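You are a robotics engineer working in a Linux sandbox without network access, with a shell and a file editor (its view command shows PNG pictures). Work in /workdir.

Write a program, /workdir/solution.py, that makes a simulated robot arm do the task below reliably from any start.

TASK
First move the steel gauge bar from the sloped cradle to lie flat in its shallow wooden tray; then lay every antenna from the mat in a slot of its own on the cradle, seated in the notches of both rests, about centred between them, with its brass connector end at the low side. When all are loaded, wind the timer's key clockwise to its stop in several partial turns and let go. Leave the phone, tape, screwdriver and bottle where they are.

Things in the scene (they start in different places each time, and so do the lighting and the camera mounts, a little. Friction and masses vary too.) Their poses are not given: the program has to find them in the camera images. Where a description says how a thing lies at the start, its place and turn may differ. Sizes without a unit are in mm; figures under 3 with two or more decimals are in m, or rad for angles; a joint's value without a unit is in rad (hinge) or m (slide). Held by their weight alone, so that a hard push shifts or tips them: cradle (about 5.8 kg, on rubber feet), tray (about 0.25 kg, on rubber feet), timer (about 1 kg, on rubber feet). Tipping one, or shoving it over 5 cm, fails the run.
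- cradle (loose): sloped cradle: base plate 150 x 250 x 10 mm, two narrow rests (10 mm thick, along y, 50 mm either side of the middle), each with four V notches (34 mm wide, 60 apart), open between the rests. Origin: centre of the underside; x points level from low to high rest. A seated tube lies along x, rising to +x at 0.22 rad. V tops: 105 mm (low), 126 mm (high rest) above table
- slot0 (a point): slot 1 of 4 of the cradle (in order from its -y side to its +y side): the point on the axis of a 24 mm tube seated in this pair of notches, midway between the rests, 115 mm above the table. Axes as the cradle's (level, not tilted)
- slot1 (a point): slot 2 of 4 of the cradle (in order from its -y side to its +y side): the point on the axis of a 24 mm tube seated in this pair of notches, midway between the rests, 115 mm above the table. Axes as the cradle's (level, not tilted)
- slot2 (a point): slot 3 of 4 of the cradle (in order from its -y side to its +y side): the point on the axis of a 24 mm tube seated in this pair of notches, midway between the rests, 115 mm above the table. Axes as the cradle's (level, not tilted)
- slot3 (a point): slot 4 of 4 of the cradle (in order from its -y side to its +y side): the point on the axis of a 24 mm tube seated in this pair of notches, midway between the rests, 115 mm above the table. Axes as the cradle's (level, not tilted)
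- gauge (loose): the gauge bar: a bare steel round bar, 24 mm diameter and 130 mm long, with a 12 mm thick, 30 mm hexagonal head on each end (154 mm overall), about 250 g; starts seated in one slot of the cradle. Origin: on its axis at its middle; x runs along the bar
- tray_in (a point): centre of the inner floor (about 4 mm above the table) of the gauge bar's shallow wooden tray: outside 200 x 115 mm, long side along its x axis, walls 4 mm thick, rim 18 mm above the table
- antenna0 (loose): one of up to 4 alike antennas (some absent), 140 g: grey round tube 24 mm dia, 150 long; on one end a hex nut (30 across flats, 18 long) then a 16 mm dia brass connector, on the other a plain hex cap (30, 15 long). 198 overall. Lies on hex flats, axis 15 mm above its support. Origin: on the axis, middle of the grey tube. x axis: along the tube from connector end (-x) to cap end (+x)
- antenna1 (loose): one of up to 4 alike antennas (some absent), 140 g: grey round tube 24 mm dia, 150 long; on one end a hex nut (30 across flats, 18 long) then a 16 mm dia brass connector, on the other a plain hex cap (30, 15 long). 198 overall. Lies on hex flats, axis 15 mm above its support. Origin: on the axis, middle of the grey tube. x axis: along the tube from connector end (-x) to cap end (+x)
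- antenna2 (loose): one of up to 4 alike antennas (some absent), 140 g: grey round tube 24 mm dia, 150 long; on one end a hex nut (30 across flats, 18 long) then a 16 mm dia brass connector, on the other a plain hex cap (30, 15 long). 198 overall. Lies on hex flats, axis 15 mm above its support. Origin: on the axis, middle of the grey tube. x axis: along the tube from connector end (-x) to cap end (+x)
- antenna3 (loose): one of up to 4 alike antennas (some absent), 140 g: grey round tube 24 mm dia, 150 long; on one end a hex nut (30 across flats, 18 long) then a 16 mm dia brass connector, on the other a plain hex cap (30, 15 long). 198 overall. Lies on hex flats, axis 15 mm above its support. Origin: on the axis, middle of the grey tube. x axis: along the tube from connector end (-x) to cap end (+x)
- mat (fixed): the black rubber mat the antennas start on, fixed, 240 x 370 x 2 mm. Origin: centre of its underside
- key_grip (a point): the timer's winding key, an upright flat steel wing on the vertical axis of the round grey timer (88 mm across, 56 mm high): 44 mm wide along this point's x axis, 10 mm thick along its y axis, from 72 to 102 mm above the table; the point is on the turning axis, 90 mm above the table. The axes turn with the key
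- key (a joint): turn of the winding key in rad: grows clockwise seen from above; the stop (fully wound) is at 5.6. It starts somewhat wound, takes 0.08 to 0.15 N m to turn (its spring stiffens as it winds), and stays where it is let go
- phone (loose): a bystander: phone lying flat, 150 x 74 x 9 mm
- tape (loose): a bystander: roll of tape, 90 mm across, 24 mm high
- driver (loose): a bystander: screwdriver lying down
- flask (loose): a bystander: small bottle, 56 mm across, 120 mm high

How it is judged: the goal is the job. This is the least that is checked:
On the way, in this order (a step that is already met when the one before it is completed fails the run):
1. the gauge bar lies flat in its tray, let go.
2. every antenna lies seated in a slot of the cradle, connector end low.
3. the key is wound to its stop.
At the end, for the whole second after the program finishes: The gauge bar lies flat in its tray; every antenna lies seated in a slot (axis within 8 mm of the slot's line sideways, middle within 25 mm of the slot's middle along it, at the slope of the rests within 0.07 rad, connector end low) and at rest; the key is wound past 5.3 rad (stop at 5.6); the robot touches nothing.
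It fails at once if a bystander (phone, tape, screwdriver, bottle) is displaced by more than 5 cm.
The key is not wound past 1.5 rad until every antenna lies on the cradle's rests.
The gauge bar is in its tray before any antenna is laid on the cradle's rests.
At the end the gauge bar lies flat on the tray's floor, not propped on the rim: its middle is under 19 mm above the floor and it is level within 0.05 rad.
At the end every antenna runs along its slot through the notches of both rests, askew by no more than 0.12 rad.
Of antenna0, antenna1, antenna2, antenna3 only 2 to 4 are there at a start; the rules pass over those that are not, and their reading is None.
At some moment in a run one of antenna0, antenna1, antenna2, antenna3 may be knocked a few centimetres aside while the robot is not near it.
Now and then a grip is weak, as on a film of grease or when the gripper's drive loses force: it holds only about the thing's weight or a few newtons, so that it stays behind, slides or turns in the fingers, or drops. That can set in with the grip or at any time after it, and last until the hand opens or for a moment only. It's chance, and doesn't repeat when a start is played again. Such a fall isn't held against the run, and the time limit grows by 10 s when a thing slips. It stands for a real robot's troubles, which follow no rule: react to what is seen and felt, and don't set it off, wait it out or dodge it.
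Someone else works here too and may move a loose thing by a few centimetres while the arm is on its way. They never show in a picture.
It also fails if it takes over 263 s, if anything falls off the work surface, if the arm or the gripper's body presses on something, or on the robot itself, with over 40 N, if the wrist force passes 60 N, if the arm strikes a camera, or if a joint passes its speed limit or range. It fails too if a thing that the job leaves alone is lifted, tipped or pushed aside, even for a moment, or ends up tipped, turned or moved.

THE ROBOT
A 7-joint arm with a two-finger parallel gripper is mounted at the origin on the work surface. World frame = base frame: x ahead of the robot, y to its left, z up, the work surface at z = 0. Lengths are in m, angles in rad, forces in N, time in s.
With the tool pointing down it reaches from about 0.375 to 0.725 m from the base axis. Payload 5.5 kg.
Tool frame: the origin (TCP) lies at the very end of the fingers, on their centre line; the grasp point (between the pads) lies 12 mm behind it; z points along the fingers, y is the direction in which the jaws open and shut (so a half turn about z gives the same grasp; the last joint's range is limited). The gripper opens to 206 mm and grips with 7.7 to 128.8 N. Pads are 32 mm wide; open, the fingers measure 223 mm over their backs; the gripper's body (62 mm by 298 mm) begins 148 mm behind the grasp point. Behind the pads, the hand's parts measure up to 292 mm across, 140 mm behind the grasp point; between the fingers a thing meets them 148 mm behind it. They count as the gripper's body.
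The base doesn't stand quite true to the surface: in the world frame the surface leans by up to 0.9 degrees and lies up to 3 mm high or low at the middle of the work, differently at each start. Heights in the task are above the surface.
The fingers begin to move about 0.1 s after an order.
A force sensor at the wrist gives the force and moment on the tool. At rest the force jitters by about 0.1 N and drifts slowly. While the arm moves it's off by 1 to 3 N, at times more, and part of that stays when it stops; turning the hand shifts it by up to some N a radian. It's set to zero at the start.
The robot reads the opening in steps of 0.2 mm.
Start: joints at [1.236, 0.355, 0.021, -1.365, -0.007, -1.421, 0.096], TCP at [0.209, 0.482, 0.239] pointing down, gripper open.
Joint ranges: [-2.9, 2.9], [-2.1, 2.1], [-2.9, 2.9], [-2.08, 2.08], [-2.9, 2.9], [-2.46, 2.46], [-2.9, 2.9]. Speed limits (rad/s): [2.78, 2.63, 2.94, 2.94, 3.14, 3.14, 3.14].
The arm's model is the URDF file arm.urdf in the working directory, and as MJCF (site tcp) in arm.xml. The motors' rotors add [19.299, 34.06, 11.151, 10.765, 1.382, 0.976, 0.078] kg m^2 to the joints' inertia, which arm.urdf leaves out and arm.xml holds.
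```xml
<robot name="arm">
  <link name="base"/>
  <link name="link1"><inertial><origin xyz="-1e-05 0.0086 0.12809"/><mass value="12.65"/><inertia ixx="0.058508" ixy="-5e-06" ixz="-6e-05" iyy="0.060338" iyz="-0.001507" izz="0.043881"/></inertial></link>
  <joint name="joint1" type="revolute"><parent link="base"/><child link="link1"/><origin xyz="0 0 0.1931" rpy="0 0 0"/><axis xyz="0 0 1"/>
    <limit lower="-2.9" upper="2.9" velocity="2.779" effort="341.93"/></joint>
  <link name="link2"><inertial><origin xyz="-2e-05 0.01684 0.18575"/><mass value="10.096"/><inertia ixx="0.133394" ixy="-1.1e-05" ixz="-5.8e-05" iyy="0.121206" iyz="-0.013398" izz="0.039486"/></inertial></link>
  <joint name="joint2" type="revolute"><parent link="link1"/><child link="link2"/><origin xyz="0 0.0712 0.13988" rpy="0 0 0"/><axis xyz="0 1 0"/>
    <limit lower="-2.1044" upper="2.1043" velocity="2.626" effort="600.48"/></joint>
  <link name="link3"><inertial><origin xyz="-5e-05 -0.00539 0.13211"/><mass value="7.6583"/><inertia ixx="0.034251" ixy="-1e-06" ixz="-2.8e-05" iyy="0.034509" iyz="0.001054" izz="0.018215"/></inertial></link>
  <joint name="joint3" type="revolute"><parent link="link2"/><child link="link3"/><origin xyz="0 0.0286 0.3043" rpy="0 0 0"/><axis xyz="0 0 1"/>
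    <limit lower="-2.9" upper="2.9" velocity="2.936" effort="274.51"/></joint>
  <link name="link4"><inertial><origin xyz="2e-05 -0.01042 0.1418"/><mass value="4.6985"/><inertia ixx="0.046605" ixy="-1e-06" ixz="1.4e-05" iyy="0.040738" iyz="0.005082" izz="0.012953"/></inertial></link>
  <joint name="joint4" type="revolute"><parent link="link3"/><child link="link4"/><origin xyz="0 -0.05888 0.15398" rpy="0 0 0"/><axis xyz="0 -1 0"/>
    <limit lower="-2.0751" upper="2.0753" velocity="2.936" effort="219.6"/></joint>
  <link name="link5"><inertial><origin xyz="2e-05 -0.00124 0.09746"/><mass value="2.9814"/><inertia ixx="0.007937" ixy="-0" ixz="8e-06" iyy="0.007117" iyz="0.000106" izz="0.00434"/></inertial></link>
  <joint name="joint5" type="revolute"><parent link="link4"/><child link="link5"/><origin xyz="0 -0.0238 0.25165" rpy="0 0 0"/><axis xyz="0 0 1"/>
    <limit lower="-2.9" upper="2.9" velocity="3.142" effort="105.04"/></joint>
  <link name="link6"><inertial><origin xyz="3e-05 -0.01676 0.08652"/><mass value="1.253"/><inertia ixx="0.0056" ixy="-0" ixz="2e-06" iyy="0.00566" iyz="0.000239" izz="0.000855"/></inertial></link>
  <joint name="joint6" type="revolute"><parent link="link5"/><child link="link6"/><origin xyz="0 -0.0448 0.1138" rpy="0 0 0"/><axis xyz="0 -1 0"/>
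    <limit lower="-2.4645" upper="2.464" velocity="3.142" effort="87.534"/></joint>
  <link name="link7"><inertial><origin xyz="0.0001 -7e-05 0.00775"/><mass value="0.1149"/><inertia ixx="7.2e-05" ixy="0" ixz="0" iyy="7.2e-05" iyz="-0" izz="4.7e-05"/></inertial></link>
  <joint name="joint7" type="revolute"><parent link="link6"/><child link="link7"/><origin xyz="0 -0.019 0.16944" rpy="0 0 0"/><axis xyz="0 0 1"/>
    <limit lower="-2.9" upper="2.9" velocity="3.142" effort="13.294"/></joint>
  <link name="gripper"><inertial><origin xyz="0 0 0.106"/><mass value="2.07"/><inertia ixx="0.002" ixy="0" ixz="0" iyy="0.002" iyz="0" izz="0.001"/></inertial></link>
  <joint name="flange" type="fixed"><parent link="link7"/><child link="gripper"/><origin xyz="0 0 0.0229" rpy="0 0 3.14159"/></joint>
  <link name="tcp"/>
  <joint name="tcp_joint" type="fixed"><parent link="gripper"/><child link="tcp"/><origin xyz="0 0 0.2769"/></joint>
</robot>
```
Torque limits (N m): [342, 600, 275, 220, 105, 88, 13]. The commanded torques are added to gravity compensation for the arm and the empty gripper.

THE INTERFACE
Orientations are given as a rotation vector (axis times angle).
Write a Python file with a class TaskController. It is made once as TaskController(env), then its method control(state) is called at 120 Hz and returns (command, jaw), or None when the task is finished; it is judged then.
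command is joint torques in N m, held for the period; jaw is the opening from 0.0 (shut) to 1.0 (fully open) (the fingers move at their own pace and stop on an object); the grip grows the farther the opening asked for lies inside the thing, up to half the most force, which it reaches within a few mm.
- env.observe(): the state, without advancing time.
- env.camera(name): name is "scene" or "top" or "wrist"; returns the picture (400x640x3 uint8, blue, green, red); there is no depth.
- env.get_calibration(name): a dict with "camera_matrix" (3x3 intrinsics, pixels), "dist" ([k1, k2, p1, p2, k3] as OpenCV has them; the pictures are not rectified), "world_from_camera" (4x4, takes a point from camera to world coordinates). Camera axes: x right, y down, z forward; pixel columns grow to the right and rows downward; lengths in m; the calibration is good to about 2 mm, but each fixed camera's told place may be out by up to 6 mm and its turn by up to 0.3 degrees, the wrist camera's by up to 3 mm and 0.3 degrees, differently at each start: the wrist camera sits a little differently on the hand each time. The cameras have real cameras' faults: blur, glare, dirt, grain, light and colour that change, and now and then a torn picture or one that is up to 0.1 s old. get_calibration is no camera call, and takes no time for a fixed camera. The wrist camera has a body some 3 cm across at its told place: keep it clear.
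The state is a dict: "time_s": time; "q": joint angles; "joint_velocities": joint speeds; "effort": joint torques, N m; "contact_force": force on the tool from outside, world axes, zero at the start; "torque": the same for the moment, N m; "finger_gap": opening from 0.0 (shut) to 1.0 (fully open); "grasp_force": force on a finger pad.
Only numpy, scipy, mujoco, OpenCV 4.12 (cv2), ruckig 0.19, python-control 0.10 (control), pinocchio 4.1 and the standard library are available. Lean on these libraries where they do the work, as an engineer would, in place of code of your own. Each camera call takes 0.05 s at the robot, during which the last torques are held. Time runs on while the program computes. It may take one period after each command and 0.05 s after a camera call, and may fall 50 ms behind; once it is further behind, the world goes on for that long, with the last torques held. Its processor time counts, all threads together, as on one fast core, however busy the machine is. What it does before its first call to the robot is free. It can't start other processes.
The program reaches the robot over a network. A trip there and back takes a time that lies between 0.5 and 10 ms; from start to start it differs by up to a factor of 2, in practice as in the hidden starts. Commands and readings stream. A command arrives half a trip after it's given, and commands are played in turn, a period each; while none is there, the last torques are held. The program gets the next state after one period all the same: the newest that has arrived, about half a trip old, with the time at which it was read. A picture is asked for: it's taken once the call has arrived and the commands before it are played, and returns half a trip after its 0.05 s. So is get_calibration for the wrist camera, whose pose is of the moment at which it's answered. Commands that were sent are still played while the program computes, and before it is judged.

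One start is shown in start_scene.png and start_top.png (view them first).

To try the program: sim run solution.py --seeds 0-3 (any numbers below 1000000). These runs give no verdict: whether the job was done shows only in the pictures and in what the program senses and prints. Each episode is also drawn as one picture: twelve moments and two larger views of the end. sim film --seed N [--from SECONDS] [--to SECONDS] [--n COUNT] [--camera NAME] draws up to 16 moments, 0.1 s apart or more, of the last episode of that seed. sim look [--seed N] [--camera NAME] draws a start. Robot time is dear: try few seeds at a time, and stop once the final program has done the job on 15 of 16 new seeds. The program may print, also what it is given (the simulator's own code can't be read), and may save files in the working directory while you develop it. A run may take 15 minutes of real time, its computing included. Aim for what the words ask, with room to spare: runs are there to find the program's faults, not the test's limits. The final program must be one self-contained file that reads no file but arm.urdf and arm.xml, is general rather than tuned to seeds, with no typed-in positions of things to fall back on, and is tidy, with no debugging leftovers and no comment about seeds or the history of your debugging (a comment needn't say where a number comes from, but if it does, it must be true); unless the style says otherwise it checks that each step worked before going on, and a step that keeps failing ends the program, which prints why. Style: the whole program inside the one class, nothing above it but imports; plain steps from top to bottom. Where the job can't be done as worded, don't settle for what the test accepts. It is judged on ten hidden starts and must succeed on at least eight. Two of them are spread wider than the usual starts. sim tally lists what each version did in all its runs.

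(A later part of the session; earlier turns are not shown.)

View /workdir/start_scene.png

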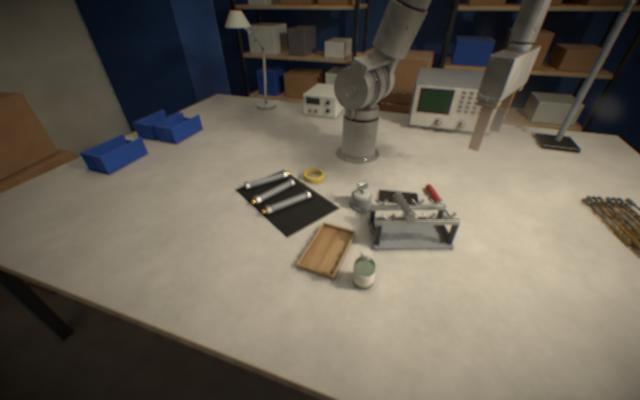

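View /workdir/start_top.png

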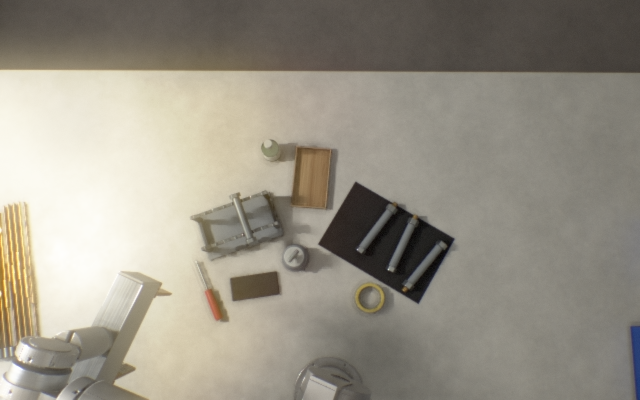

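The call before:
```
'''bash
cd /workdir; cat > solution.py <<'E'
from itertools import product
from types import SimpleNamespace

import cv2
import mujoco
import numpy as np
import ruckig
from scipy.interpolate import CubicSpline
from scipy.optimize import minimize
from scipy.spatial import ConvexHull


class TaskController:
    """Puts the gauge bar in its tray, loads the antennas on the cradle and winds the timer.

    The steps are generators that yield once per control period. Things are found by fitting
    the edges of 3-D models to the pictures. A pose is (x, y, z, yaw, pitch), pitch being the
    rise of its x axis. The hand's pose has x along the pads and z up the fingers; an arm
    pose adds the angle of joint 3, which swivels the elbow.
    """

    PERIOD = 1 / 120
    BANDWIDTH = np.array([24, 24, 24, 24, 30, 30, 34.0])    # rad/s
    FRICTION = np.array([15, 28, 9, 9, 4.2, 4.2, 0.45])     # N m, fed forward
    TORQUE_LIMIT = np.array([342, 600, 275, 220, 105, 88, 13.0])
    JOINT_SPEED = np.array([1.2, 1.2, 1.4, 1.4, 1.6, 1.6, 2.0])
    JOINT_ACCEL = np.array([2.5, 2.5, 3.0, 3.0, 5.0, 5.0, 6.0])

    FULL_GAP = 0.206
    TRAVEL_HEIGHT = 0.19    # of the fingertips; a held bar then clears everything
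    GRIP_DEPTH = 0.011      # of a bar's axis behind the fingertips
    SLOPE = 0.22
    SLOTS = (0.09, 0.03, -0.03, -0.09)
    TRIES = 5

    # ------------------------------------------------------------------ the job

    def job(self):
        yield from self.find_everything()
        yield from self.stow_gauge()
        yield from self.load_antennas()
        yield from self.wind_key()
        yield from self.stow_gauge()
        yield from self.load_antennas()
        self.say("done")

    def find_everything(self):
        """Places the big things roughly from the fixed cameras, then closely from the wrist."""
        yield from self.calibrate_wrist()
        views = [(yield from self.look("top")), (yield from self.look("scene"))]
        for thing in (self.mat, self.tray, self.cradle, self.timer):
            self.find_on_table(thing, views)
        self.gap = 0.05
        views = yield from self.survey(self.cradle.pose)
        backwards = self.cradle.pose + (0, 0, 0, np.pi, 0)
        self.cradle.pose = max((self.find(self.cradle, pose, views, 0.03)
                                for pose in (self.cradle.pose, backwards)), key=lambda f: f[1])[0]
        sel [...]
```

```text
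seed 1: ran (50.21 s, 3.98 s of it while the program computed)
  peaks (forces smoothed over 0.04 s; joint_speed as a share of its limit): {'wrist_N': 22.82, 'joint_speed': 0.38}; upsets: ['antenna2 knocked at 38.7 s']
  printed:
    tag 03b6e87f
      11.8 s  the gauge bar has moved
      16.4 s  the fingers met something beside the gauge bar
      23.6 s  the gauge bar has moved
      25.8 s  the gauge bar has moved
      28.1 s  the gauge bar has moved
      28.9 s  the gauge bar has moved
      32.0 s  the fingers did not close on the gauge bar
      39.3 s  the gauge bar has moved
      41.5 s  the gauge bar has moved
      44.5 s  the fingers did not close on the gauge bar
      48.6 s  stopped: the cradle is not to be seen
seed 1 drawn, picture: /workdir/pics/film_4_1.png
1 run
   0.5 mount [0.0803 0.0198 0.256 ]
   1.4 table mat [ 0.5706 -0.3105  0.     -0.321   0.    ] 0.0 [1, 2]
   1.4 table tray [ 0.5694 -0.0171  0.      0.0108  0.    ] 0.0 [1, 2]
   1.4 table cradle [ 0.6055 -0.209   0.      4.423   0.    ] 0.0 [1, 2]
   1.4 table timer [ 0.4029  0.1225  0.     -0.0137  0.    ] 0.0 [1, 2]
   6.1 find cradle [ 0.6024 -0.2153 -0.0037  4.3858  0.    ] 0.199 [3, 4]
   6.1 find cradle [ 0.603  -0.2177 -0.0107  7.5318  0.    ] 0.225 [3, 4]
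   6.1 find cradle [ 0.6029 -0.2177 -0.0105  7.5314  0.    ] 0.225 [3, 4]
   8.7 find cradle [ 0.6033 -0.2181 -0.0131  7.5316  0.    ] 0.195 [5, 6]
   8.7    bar gauge bar [ 0.5641 -0.3666  0.0219  2.9705  0.05  ] 0.475 0.05
   8.7    bar gauge bar [ 0.5988 -0.1803  0.0163  2.6957  0.0386] 0.488 0.02
   8.7    bar gauge bar [ 0.5892 -0.2788  0.0196  2.7364  0.0262] 0.434 0.08
   8.7    bar gauge bar [ 0.6182 -0.1809  0.0707  2.7087 -0.409 ] 0.342 0.06
   8.7    bar gauge bar [ 0.5876 -0.1474  0.0014  2.7593 -0.2889] 0.361 0.02
   8.7    bar gauge bar [ 0.6083 -0.2859  0.0197  2.8004 -0.255 ] 0.444 0.04
   8.7    bar gauge bar [ 0.6051 -0.1957  0.0652  2.7023  0.0529] 0.348 0.22
   8.7    bar gauge bar [ 0.5792 -0.3707  0.0167 -3.3013  0.0309] 0.444 0.25
   8.7    bar gauge bar [ 0.607  -0.2865  0.0162  2.7464  0.0011] 0.473 0.03
   8.7    bar gauge bar [ 0.5643 -0.3665  0.0224  2.9712  0.041 ] 0.475 0.06
   8.7    bar gauge bar [ 0.5323 -0.4544  0.018   2.7797 -0.0461] 0.501 0.03
   8.7    bar gauge bar [ 0.5991 -0.1804  0.0169  2.6962  0.0469] 0.486 0.02
   8.7    bar gauge bar [ 0.5851 -0.0249  0.1078 -0.0456  0.0766] 0.347 0.1
   8.7    bar gauge bar [ 0.5875 -0.1475  0.001   2.7586 -0.2867] 0.362 0.02
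   8.7    bar gauge bar [ 0.5966 -0.077  -0.0229  0.218   0.3225] 0.232 0.0
   8.7    bar gauge bar [ 0.5309 -0.4205  0.0966  2.8223 -0.3068] 0.28 0.01
   8.7    bar antenna [ 0.5223 -0.4491  0.0193  5.9036  0.0241] 0.656 0.25
   8.7    bar antenna [ 0.6087 -0.185   0.0173  2.6932  0.0216] 0.631 0.25
   8.7    bar antenna [ 0.5738 -0.3694  0.0177  2.9783  0.0161] 0.621 0.25
   8.7    bar antenna [ 0.5962 -0.2821  0.0166  5.8853  0.0025] 0.632 0.25
   8.7    bar antenna [ 0.5976 -0.152   0.0061  2.7621 -0.2665] 0.339 0.02
   8.7    bar antenna [ 0.5871 -0.0246  0.1076 -0.0531  0.1127] 0.361 0.1
   8.7    bar antenna [ 0.5419 -0.4255  0.0965  6.0083  0.3514] 0.306 0.11
   8.7 bars gauge bar [ 0.5875 -0.1475  0.001   2.7586 -0.2867] 0.0 [5, 6]
  11.8 find gauge bar [ 0.6105 -0.1879  0.001   2.7146 -0.2867] 0.504 [7]
  11.8 SAY the gauge bar has moved
  14.7 find gauge bar [ 0.6097 -0.1871  0.001   2.7172 -0.2867] 0.519 [8]
  16.1 move stopped [ 0.6229 -0.193   0.0051 -0.4244  0.2867  0.    ] goal [ 0.6257 -0.1943 -0.0054 -0.4244  0.2867] F [-7.2453  3.1649 11.4736] M [ 0.6197  1.2163 -0.0199]
  16.4 SAY the fingers met something beside the gauge bar
  20.4 find cradle [ 0.6029 -0.2184 -0.0114  7.5161  0.    ] 0.194 [9, 10]
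  20.4    bar gauge bar [ 0.564  -0.3668  0.021   2.9718  0.0382] 0.476 0.06
  20.4    bar gauge bar [ 0.6068 -0.2866  0.016   2.7496 -0.0052] 0.475 0.04
  20.4    bar gauge bar [ 0.5986 -0.1801  0.0157  2.6989  0.0397] 0.48 0.02
  20.4    bar gauge bar [ 0.5993 -0.1748  0.0721  2.7731 -0.2062] 0.371 0.25
  20.4    bar gauge bar [ 0.5504 -0.2848  0.0164  2.7657  0.3533] 0.282 0.0
  20.4    bar gauge bar [ 0.5661 -0.1875  0.0013  2.7322  0.0602] 0.312 0.03
  20.4    bar gauge bar [ 0.6377 -0.1909  0.0806  2.7448 -0.1886] 0.338 0.03
  20.4    bar gauge bar [ 0.5643 -0.3666  0.0218  2.9725  0.0442] 0.476 0.06
  20.4    bar gauge bar [ 0.5326 -0.4525  0.0208  2.7762 -0.0407] 0.496 0.05
  20.4    bar gauge bar [ 0.5642 -0.3668  0.0212  2.9705  0.0497] 0.477 0.06
  20.4    bar gauge bar [ 0.6035 -0.1762  0.0676  2.747  -0.4142] 0.336 0.25
  20.4    bar gauge bar [ 0.5739 -0.1191  0.1175 -0.2432  0.5434] 0.276 0.0
  20.4    bar gauge bar [ 0.6068 -0.2865  0.016   2.7504 -0.009 ] 0.476 0.04
  20.4    bar gauge bar [ 0.5661 -0.1875  0.0008  2.7319  0.0563] 0.314 0.03
  20.4    bar gauge bar [ 0.5845 -0.0252  0.1079  3.1054 -0.0548] 0.343 0.01
  20.4    bar gauge bar [ 0.5915  0.0123 -0.0029 -0.0662  0.1846] 0.317 0.02
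  20.4    bar antenna [ 0.522  -0.4497  0.0181  5.8932  0.0065] 0.649 0.25
  20.4    bar antenna [ 0.6089 -0.1851  0.0169  2.6927  0.0163] 0.631 0.25
  20.4    bar antenna [ 0.5739 -0.3693  0.0177  2.9845  0.0125] 0.624 0.25
  20.4    bar antenna [ 0.5961 -0.282   0.0173  5.8859  0.0061] 0.638 0.25
  20.4    bar antenna [ 0.5875 -0.0242  0.107   6.2141  0.1458] 0.334 0.1
  20.4    bar antenna [ 0.5813  0.0302 -0.0282 -0.0115  0.0004] 0.31 0.01
  20.4    bar antenna [ 0.578  -0.1934  0.0024  2.6893  0.0383] 0.289 0.03
  20.4    bar antenna [ 0.5652 -0.1164  0.1067 -0.2388  0.6867] 0.275 0.0
  20.4 bars gauge bar [ 0.5845 -0.0252  0.1079  3.1054 -0.0548] 0.0 [9, 10]
  20.4 bars gauge bar [ 0.5915  0.0123 -0.0029 -0.0662  0.1846] 0.0 [9, 10]
  20.4 bars gauge bar [ 0.5661 -0.1875  0.0008  2.7319  0.0563] 0.0 [9, 10]
  20.4 bars gauge bar [ 0.5739 -0.1191  0.1175 -0.2432  0.5434] 0.0 [9, 10]
  23.6 find gauge bar [ 0.5881 -0.0482  0.1079  3.1609 -0.0548] 0.425 [11]
  23.6 SAY the gauge bar has moved
  25.8 find gauge bar [ 0.5884 -0.0002  0.1079  3.0952 -0.0548] 0.537 [12]
  25.8 SAY the gauge bar has moved
  28.1 find gauge bar [ 0.5888  0.0068  0.1079  3.1456 -0.0548] 0.436 [13]
  28.1 SAY the gauge bar has moved
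  28.9 find gauge bar [ 0.5886  0.0121  0.1079  3.1156 -0.0548] 0.46 [14]
  28.9 SAY the gauge bar has moved
  29.7 find gauge bar [ 0.5886  0.0127  0.1079  3.1096 -0.0548] 0.44 [15]
  32.0 SAY the fingers did not close on the gauge bar
  36.1 find cradle [ 0.6021 -0.2198 -0.0102  7.5258  0.    ] 0.192 [16, 17]
  36.1    bar gauge bar [ 0.5644 -0.3666  0.0224  2.9782  0.025 ] 0.476 0.08
  36.1    bar gauge bar [ 0.6064 -0.2863  0.0179  2.7456 -0.0057] 0.473 0.04
  36.1    bar gauge bar [ 0.5987 -0.1802  0.0154  2.6979  0.0442] 0.477 0.01
  36.1    bar gauge bar [ 0.6153 -0.1814  0.0783  2.7369 -0.2248] 0.38 0.04
  36.1    bar gauge bar [ 0.5515 -0.2848  0.0201  2.7687  0.3255] 0.27 0.02
  36.1    bar gauge bar [ 0.5645 -0.3667  0.0222  2.975   0.0378] 0.476 0.07
  36.1    bar gauge bar [ 0.5886 -0.2785  0.0192  2.7365  0.0079] 0.435 0.08
  36.1    bar gauge bar [ 0.5664 -0.1874  0.0016  2.7261  0.0974] 0.305 0.04
  36.1    bar gauge bar [ 0.5322 -0.454   0.0182  2.7684 -0.0285] 0.492 0.04
  36.1    bar gauge bar [ 0.5644 -0.3666  0.0224  2.9773  0.0263] 0.476 0.08
  36.1    bar gauge bar [ 0.6029 -0.1765  0.0669  2.7458 -0.4186] 0.341 0.22
  36.1    bar gauge bar [ 0.6065 -0.2862  0.018   2.7442 -0.0035] 0.472 0.04
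  36.1    bar gauge bar [ 0.5729 -0.1189  0.1187 -0.2446  0.5149] 0.279 0.1
  36.1    bar gauge bar [ 0.5851 -0.0244  0.1068  3.0994 -0.0749] 0.358 0.0
  36.1    bar gauge bar [ 0.5914  0.0127 -0.0036 -0.0879  0.2126] 0.316 0.02
  36.1    bar gauge bar [ 0.565  -0.1866 -0.0013  2.7216  0.1223] 0.306 0.04
  36.1    bar antenna [ 0.5222 -0.449   0.0194  5.8844 -0.0067] 0.643 0.25
  36.1    bar antenna [ 0.6088 -0.1851  0.0172  2.6935  0.0071] 0.633 0.25
  36.1    bar antenna [ 0.5737 -0.3694  0.0179  2.9855  0.0017] 0.614 0.25
  36.1    bar antenna [ 0.5962 -0.2822  0.0163  5.8876  0.0103] 0.627 0.25
  36.1    bar antenna [ 0.5883 -0.024   0.1066  6.2058  0.1663] 0.326 0.1
  36.1    bar antenna [ 0.583   0.0296 -0.0276 -0.0508  0.1612] 0.329 0.0
  36.1    bar antenna [ 0.577  -0.1934  0.0049  2.7085 -0.0064] 0.289 0.02
  36.1    bar antenna [ 0.5652 -0.1157  0.1064 -0.2516  0.6805] 0.281 0.0
  36.1 bars gauge bar [ 0.5851 -0.0244  0.1068  3.0994 -0.0749] 0.0 [16, 17]
  36.1 bars gauge bar [ 0.565  -0.1866 -0.0013  2.7216  0.1223] 0.0 [16, 17]
  39.3 find gauge bar [ 0.5864  0.0065  0.1068  3.0744 -0.0749] 0.407 [18]
  39.3 SAY the gauge bar has moved
  41.5 find gauge bar [ 0.5866  0.011   0.1068  3.1091 -0.0749] 0.444 [19]
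  41.5 SAY the gauge bar has moved
  42.2 find gauge bar [ 0.5867  0.012   0.1068  3.1104 -0.0749] 0.435 [20]
  44.5 SAY the fingers did not close on the gauge bar
  48.6 find cradle [ 0.6009 -0.2209 -0.0054  7.5366  0.    ] 0.136 [21, 22]
  48.6 SAY stopped: the cradle is not to be seen

real	1m2.341s
user	0m0.019s
sys	0m0.011s
```

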